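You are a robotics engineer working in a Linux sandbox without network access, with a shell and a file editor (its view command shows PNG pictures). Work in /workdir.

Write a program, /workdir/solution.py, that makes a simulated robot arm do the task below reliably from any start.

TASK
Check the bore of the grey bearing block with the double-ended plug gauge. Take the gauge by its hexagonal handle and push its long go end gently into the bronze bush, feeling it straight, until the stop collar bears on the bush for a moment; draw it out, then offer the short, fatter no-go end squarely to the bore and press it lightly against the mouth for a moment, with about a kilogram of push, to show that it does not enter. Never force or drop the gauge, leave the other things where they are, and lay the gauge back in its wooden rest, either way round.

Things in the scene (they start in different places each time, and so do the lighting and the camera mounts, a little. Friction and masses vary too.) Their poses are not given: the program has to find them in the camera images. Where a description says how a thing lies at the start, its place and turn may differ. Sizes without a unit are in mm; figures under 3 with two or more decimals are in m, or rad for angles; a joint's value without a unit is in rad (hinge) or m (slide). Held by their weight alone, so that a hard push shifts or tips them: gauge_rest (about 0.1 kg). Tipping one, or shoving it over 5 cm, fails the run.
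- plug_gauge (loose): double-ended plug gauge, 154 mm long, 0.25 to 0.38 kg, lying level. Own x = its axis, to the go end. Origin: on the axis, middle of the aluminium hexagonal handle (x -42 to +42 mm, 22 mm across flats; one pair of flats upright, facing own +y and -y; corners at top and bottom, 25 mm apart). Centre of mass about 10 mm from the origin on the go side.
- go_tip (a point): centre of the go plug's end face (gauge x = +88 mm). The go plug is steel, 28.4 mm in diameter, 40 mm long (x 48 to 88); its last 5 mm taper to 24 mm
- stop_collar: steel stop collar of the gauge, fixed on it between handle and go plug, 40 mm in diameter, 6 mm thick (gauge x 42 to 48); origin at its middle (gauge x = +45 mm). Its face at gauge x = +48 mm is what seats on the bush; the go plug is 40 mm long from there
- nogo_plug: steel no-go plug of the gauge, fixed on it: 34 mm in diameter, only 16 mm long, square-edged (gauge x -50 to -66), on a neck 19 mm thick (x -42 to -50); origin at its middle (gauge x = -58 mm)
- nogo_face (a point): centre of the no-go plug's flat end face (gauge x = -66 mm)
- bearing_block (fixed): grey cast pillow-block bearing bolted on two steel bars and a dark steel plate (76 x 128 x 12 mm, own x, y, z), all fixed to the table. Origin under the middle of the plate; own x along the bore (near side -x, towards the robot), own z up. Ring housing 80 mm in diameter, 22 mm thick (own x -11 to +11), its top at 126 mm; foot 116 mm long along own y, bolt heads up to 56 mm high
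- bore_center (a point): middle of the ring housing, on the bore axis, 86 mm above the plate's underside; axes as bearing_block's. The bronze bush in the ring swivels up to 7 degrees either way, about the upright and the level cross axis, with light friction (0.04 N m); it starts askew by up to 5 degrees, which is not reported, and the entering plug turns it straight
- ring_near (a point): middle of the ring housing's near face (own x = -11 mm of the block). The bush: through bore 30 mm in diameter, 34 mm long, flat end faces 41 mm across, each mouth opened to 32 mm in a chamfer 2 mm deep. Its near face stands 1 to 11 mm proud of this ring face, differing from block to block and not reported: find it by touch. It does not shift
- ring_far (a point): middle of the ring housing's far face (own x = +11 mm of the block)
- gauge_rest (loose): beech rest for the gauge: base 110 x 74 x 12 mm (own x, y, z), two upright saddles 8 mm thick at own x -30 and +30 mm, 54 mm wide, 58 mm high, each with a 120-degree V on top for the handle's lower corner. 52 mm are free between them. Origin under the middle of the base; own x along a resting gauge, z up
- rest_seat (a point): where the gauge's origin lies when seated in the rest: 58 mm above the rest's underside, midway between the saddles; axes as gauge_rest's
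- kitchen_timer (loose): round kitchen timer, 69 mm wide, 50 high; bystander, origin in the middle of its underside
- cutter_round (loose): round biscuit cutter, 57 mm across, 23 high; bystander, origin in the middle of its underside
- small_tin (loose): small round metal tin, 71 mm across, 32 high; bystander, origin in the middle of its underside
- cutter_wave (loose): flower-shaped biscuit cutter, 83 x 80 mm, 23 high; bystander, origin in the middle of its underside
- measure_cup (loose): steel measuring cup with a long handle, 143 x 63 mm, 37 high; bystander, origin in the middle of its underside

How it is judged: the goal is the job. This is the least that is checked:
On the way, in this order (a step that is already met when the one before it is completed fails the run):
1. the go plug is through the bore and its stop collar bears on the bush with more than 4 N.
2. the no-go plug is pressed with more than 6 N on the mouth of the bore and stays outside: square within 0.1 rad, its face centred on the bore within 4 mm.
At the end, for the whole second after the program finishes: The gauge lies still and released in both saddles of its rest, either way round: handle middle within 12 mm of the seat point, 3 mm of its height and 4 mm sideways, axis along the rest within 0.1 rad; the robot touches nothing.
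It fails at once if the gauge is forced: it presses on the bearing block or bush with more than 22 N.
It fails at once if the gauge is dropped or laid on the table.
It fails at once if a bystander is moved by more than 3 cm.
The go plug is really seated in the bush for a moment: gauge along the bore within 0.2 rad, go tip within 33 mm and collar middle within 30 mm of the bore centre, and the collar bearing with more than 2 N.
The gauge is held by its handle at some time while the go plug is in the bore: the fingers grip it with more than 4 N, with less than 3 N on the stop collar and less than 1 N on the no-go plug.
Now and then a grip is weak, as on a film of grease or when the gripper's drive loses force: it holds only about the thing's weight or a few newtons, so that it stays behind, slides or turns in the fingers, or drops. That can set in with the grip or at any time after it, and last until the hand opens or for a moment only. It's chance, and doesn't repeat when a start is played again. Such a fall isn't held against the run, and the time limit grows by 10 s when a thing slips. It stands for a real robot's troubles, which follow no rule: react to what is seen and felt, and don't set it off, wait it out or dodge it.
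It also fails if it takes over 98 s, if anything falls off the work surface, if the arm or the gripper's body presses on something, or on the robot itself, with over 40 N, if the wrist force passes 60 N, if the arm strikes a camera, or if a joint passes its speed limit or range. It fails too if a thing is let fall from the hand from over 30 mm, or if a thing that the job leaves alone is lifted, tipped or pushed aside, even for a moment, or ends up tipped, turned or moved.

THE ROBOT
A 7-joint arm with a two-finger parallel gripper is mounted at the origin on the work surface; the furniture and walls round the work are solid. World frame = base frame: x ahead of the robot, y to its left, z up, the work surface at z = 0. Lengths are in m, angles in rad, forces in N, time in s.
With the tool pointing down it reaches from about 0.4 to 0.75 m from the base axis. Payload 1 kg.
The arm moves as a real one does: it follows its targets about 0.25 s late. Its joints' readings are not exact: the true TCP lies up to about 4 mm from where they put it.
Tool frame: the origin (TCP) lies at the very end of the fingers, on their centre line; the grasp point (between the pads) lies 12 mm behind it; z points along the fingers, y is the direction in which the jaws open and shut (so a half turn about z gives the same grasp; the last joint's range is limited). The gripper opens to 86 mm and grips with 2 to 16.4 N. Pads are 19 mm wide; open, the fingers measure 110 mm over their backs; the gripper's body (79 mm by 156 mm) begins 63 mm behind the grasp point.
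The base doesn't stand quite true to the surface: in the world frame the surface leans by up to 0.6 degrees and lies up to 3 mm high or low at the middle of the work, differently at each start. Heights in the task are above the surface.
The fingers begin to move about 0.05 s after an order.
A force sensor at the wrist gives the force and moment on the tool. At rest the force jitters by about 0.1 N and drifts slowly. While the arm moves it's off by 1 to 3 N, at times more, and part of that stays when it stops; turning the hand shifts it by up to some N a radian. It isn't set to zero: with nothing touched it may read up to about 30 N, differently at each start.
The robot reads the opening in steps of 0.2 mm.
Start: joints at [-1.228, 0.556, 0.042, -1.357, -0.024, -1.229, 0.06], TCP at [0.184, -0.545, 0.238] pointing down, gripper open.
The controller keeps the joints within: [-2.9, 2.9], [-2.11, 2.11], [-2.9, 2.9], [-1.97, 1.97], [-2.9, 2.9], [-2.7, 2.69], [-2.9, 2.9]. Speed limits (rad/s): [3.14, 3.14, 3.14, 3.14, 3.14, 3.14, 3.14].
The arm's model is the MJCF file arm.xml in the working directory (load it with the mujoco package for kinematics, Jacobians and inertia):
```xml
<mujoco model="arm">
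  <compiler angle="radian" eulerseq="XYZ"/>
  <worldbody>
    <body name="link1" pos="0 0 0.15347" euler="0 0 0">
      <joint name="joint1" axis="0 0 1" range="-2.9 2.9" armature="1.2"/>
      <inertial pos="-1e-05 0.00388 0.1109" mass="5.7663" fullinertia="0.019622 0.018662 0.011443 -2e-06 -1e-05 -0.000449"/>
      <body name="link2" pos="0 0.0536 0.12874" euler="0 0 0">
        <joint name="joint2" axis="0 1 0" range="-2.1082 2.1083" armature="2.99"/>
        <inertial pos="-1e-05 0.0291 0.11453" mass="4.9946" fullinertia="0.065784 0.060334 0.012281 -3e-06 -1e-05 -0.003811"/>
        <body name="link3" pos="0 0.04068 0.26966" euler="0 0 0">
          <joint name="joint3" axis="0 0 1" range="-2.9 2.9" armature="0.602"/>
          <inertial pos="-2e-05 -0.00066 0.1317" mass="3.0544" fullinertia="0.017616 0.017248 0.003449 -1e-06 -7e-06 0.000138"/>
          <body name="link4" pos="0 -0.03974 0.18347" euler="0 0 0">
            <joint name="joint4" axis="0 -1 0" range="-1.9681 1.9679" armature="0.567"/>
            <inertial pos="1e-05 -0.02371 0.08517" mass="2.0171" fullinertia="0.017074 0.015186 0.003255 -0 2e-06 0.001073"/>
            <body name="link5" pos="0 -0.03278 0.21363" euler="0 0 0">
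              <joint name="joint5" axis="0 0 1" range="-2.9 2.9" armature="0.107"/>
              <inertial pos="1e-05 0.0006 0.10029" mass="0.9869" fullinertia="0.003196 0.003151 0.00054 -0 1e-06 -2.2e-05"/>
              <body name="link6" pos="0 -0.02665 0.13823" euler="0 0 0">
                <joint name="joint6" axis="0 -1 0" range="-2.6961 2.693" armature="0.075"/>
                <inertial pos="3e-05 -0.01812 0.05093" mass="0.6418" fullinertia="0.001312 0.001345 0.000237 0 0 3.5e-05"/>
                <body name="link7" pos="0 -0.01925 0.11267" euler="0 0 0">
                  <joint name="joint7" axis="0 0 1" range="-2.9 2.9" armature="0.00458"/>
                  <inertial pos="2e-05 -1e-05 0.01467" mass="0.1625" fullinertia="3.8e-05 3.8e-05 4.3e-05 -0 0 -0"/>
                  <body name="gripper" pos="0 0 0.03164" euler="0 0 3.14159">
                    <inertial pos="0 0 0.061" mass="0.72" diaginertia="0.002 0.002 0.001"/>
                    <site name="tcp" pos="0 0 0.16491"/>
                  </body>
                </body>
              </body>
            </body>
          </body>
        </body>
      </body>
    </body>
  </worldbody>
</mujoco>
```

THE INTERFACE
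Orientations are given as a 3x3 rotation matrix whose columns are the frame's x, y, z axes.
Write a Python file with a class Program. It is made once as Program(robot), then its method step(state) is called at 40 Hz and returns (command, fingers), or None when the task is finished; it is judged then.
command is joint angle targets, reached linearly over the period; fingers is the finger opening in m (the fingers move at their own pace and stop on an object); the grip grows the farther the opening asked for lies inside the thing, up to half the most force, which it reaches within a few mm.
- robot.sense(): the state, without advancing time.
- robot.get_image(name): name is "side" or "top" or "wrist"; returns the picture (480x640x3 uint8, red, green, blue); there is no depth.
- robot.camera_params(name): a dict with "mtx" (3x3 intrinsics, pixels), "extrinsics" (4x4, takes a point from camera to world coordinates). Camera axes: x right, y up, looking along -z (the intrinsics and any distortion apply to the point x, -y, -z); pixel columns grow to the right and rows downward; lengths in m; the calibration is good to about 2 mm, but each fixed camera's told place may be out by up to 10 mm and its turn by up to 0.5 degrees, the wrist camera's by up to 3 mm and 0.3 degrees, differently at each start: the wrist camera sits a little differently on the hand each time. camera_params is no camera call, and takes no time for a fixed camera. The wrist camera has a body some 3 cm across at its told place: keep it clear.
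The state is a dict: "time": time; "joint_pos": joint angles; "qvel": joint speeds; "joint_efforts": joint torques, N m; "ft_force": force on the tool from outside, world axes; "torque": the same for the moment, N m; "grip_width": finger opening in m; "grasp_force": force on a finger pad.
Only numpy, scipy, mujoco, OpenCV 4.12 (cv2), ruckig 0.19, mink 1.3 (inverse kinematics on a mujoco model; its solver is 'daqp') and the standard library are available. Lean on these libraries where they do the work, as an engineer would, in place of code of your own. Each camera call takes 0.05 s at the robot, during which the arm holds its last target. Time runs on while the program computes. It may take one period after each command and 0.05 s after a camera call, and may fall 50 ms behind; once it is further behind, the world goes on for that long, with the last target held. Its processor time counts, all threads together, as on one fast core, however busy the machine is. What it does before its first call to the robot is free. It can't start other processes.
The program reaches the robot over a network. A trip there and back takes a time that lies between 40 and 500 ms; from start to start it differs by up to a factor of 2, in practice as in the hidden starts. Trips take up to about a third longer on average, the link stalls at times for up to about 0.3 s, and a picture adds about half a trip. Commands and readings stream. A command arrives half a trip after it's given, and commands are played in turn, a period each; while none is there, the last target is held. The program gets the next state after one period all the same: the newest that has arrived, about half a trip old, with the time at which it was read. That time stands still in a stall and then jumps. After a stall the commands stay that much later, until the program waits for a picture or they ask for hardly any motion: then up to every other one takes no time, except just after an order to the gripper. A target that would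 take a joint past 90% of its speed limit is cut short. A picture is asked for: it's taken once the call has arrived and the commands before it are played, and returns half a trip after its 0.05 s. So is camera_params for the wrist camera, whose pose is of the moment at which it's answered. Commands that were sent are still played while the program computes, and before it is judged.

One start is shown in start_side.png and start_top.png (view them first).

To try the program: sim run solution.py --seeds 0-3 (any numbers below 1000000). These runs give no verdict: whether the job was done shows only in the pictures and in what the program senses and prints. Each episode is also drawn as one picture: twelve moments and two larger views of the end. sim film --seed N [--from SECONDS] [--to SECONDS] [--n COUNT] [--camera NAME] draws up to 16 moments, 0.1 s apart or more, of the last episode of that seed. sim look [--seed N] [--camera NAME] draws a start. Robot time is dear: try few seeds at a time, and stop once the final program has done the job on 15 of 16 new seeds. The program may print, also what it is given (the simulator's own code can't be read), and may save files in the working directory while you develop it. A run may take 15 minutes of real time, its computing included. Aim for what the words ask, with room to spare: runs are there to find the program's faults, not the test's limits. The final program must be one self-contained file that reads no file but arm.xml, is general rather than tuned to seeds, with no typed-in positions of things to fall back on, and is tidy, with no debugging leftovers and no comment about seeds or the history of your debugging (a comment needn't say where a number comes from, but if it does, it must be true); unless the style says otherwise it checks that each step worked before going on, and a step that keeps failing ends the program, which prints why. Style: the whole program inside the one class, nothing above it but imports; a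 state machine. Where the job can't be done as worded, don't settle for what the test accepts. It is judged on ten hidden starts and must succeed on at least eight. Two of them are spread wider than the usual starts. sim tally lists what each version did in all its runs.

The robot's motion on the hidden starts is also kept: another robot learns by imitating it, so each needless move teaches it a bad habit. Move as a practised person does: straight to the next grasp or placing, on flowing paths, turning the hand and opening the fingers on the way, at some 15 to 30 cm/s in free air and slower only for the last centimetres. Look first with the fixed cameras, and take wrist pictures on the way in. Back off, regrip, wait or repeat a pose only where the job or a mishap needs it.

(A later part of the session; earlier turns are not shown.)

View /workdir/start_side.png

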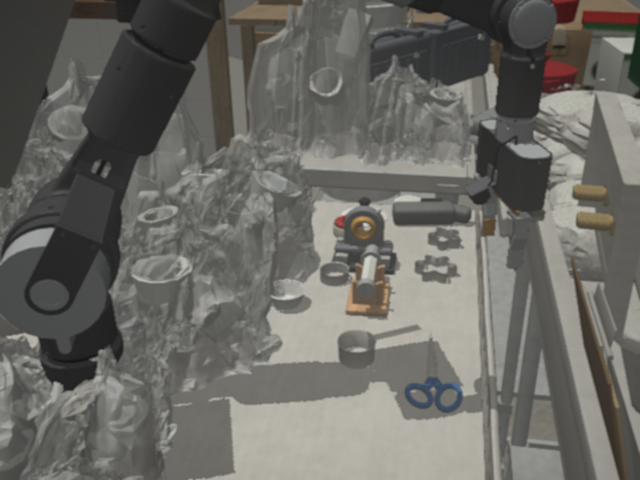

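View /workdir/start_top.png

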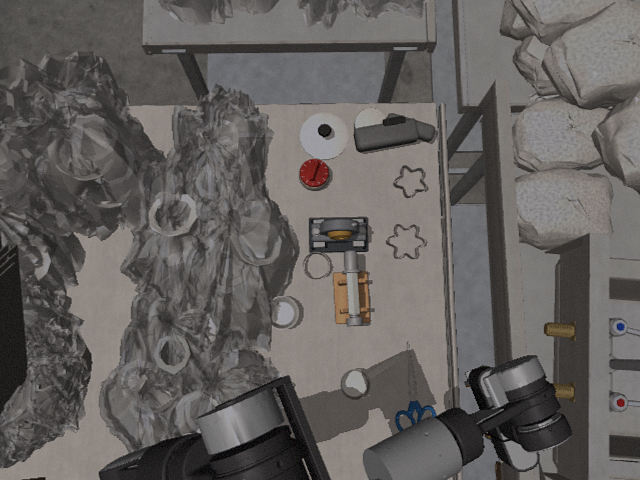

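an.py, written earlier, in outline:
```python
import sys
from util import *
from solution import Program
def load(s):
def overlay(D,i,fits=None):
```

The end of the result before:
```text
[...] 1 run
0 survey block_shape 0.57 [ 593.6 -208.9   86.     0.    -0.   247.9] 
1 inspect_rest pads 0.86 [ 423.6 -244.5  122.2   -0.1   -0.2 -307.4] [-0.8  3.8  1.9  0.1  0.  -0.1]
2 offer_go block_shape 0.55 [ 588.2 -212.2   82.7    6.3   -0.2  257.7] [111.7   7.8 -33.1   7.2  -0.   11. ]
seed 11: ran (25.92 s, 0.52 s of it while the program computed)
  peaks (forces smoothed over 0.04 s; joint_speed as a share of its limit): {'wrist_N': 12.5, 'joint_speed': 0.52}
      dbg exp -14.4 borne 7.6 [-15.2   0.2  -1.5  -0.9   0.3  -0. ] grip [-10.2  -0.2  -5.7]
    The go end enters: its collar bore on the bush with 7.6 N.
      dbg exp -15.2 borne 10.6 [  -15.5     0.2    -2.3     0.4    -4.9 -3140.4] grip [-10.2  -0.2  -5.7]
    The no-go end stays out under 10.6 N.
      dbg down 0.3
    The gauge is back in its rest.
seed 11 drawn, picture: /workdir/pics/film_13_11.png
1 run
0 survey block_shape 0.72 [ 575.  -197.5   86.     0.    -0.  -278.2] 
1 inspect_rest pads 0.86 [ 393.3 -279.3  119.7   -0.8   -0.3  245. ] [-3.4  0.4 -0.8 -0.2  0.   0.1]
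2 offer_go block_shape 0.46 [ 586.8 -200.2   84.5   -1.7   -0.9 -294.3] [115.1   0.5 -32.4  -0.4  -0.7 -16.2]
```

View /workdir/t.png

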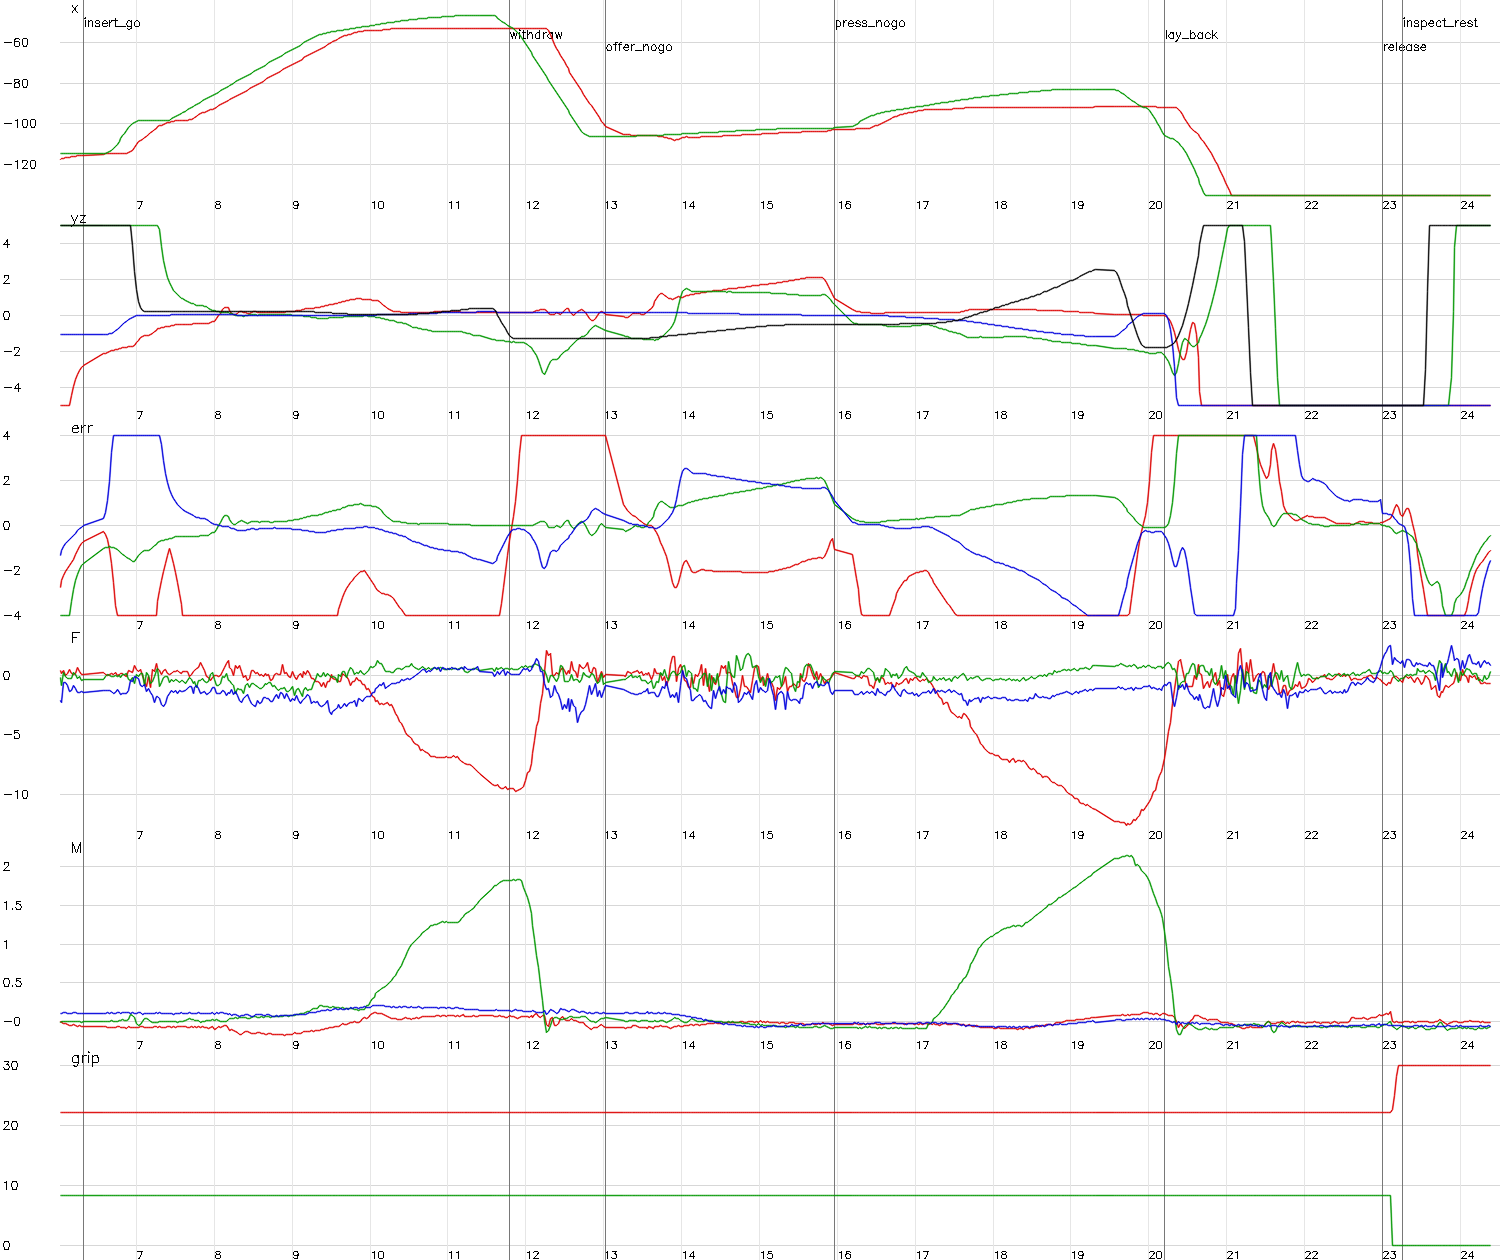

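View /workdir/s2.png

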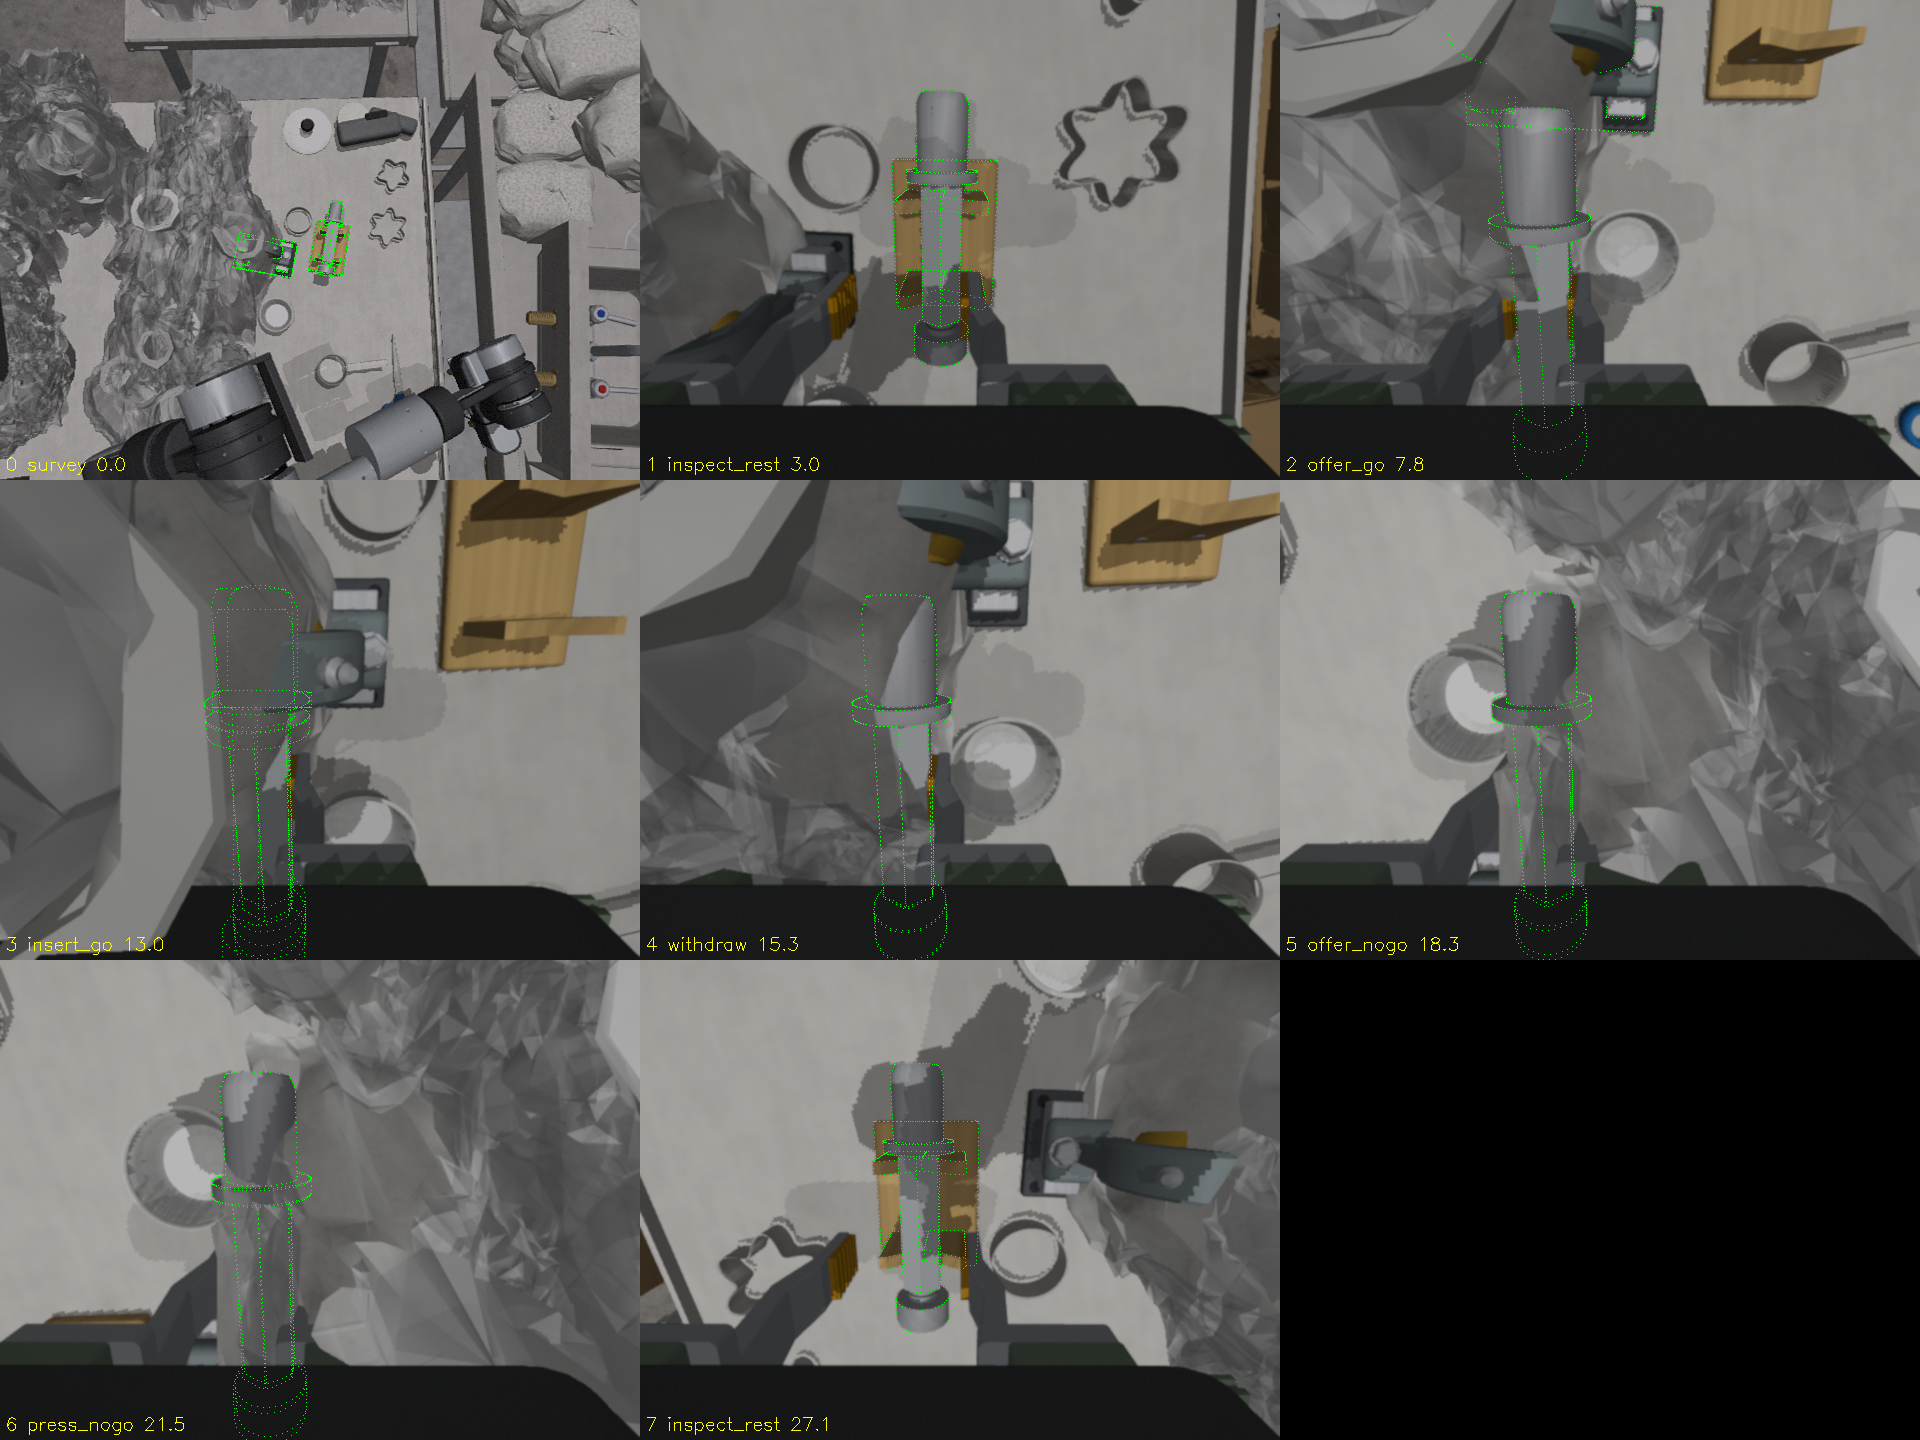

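```bash
cd /workdir; cat > tj.py <<'E'
from an import *
O=[]
for s in sys.argv[1:]:
    D=load(s);t0=[t for t,n in D['marks'] if n=='press_nogo'][0]
    L=[l for l in D['log'] if t0<l[0]['time']<t0+5];t=np.array([l[0]['time'] for l in L])
    Q=np.array([l[0]['joint_pos'] for l in L]);C=np.array([l[1] for l in L]);i=[1,3,5]
    H=np.array([P.coords(np.linalg.inv(D['block'])@fk(q)@np.linalg.inv(P.tool_in_hand)) for q in Q])*1e3
    O.append(plot(t,[('q%d'%(k+1),np.c_[Q[:,k]-C[0,k],C[:,k]-C[0,k]]*1e3) for k in i]+[('F',[(l[0]['ft_force']-L[0][0]['ft_force'])@D['block'][:3,:3] for l in L]),('y z pitch/10',H[:,[1,2,4]]*[1,1,.1]),('eff',[l[0]['joint_efforts'][i]-L[0][0]['joint_efforts'][i] for l in L])],W=620))
cv2.imwrite('t.png',np.hstack(O))
E
python tj.py 16 1 11; for s in 41 70; do python an.py $s | grep gauge_sh;done;python tj.py 16 1 11
```

View /workdir/t.png

```text
1 inspect_rest gauge_shape 0.74 [ 378.7 -278.4   59.5   -5.7    1.3   48.5] [  4.8  -4.1 -60.9  -5.    1.9 -10. ]
2 offer_go gauge_shape 0.75 [ 396.8 -252.3  121.8   -0.6   15.8  191.2] [-9.9 -0.1  1.6 -0.  15.5 -0.8]
3 insert_go gauge_shape 0.68 [ 454.7 -241.    87.6    2.    -3.2  189.4] [-9.7  0.   0.5 -0.  -3.4  0.4]
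4 withdraw gauge_shape 0.78 [ 404.1 -251.1   88.6   -0.4   -2.2  188.9] [-9.9 -0.1  1.2  0.   2.4 -1.2]
5 offer_nogo gauge_shape 0.80 [  425.5  -246.7    89.8     1.3     0.4 -2949.7] [-9.8 -0.2  1.7 -0.   5.9 -0.6]
6 press_nogo gauge_shape 0.85 [  436.7  -244.1    88.6    -2.2    11.9 -2952.8] [-9.7 -0.1  1.7 -0.  20.7 -0.9]
7 inspect_rest gauge_shape 0.76 [  380.4  -278.1    60.4     3.9     1.  -3097.9] [ -1.3  -0.7 -60.2   4.3   2.2  -3.2]
1 inspect_rest gauge_shape 0.86 [ 422.6 -258.8   54.6    1.9    3.2 -316.7] [  2.6 -10.2 -65.8   2.1   3.5  -9.4]
2 offer_go gauge_shape 0.82 [ 472.1 -249.5  117.    -0.9    8.3  246.3] [-9.9 -0.1  1.2  0.   8.5 -0.4]
3 insert_go gauge_shape 0.46 [ 522.1 -229.9   82.6    1.7  -39.7  255. ] [ -9.8  -0.1   0.9   0.  -39.8  -1. ]
3 insert_go gauge_shape 0.47 [ 522.  -230.    83.7    1.7  -30.5  255.5] [-10.   -0.2   1.9   0.  -30.6  -0.5]
4 withdraw gauge_shape 0.78 [ 472.6 -242.7   82.8    0.4  -17.9  256.6] [-10.2  -0.2   1.    0.  -12.7  -1.8]
5 offer_nogo gauge_shape 0.86 [  493.8  -237.6    84.8     2.5   -10.7 -2885.4] [-10.   -0.2   1.1   0.  -16.   -2.4]
6 press_nogo gauge_shape 0.84 [  505.5  -233.9    82.2    -1.8   -14.6 -2887.4] [ -9.9  -0.2   1.1   0.  -14.4  -2.9]
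7 inspect_rest gauge_shape 0.81 [ 420.5 -258.    55.3   -9.     4.1 2822.2] [ -0.6   0.6 -60.4  -8.4   5.3  -3.8]
```

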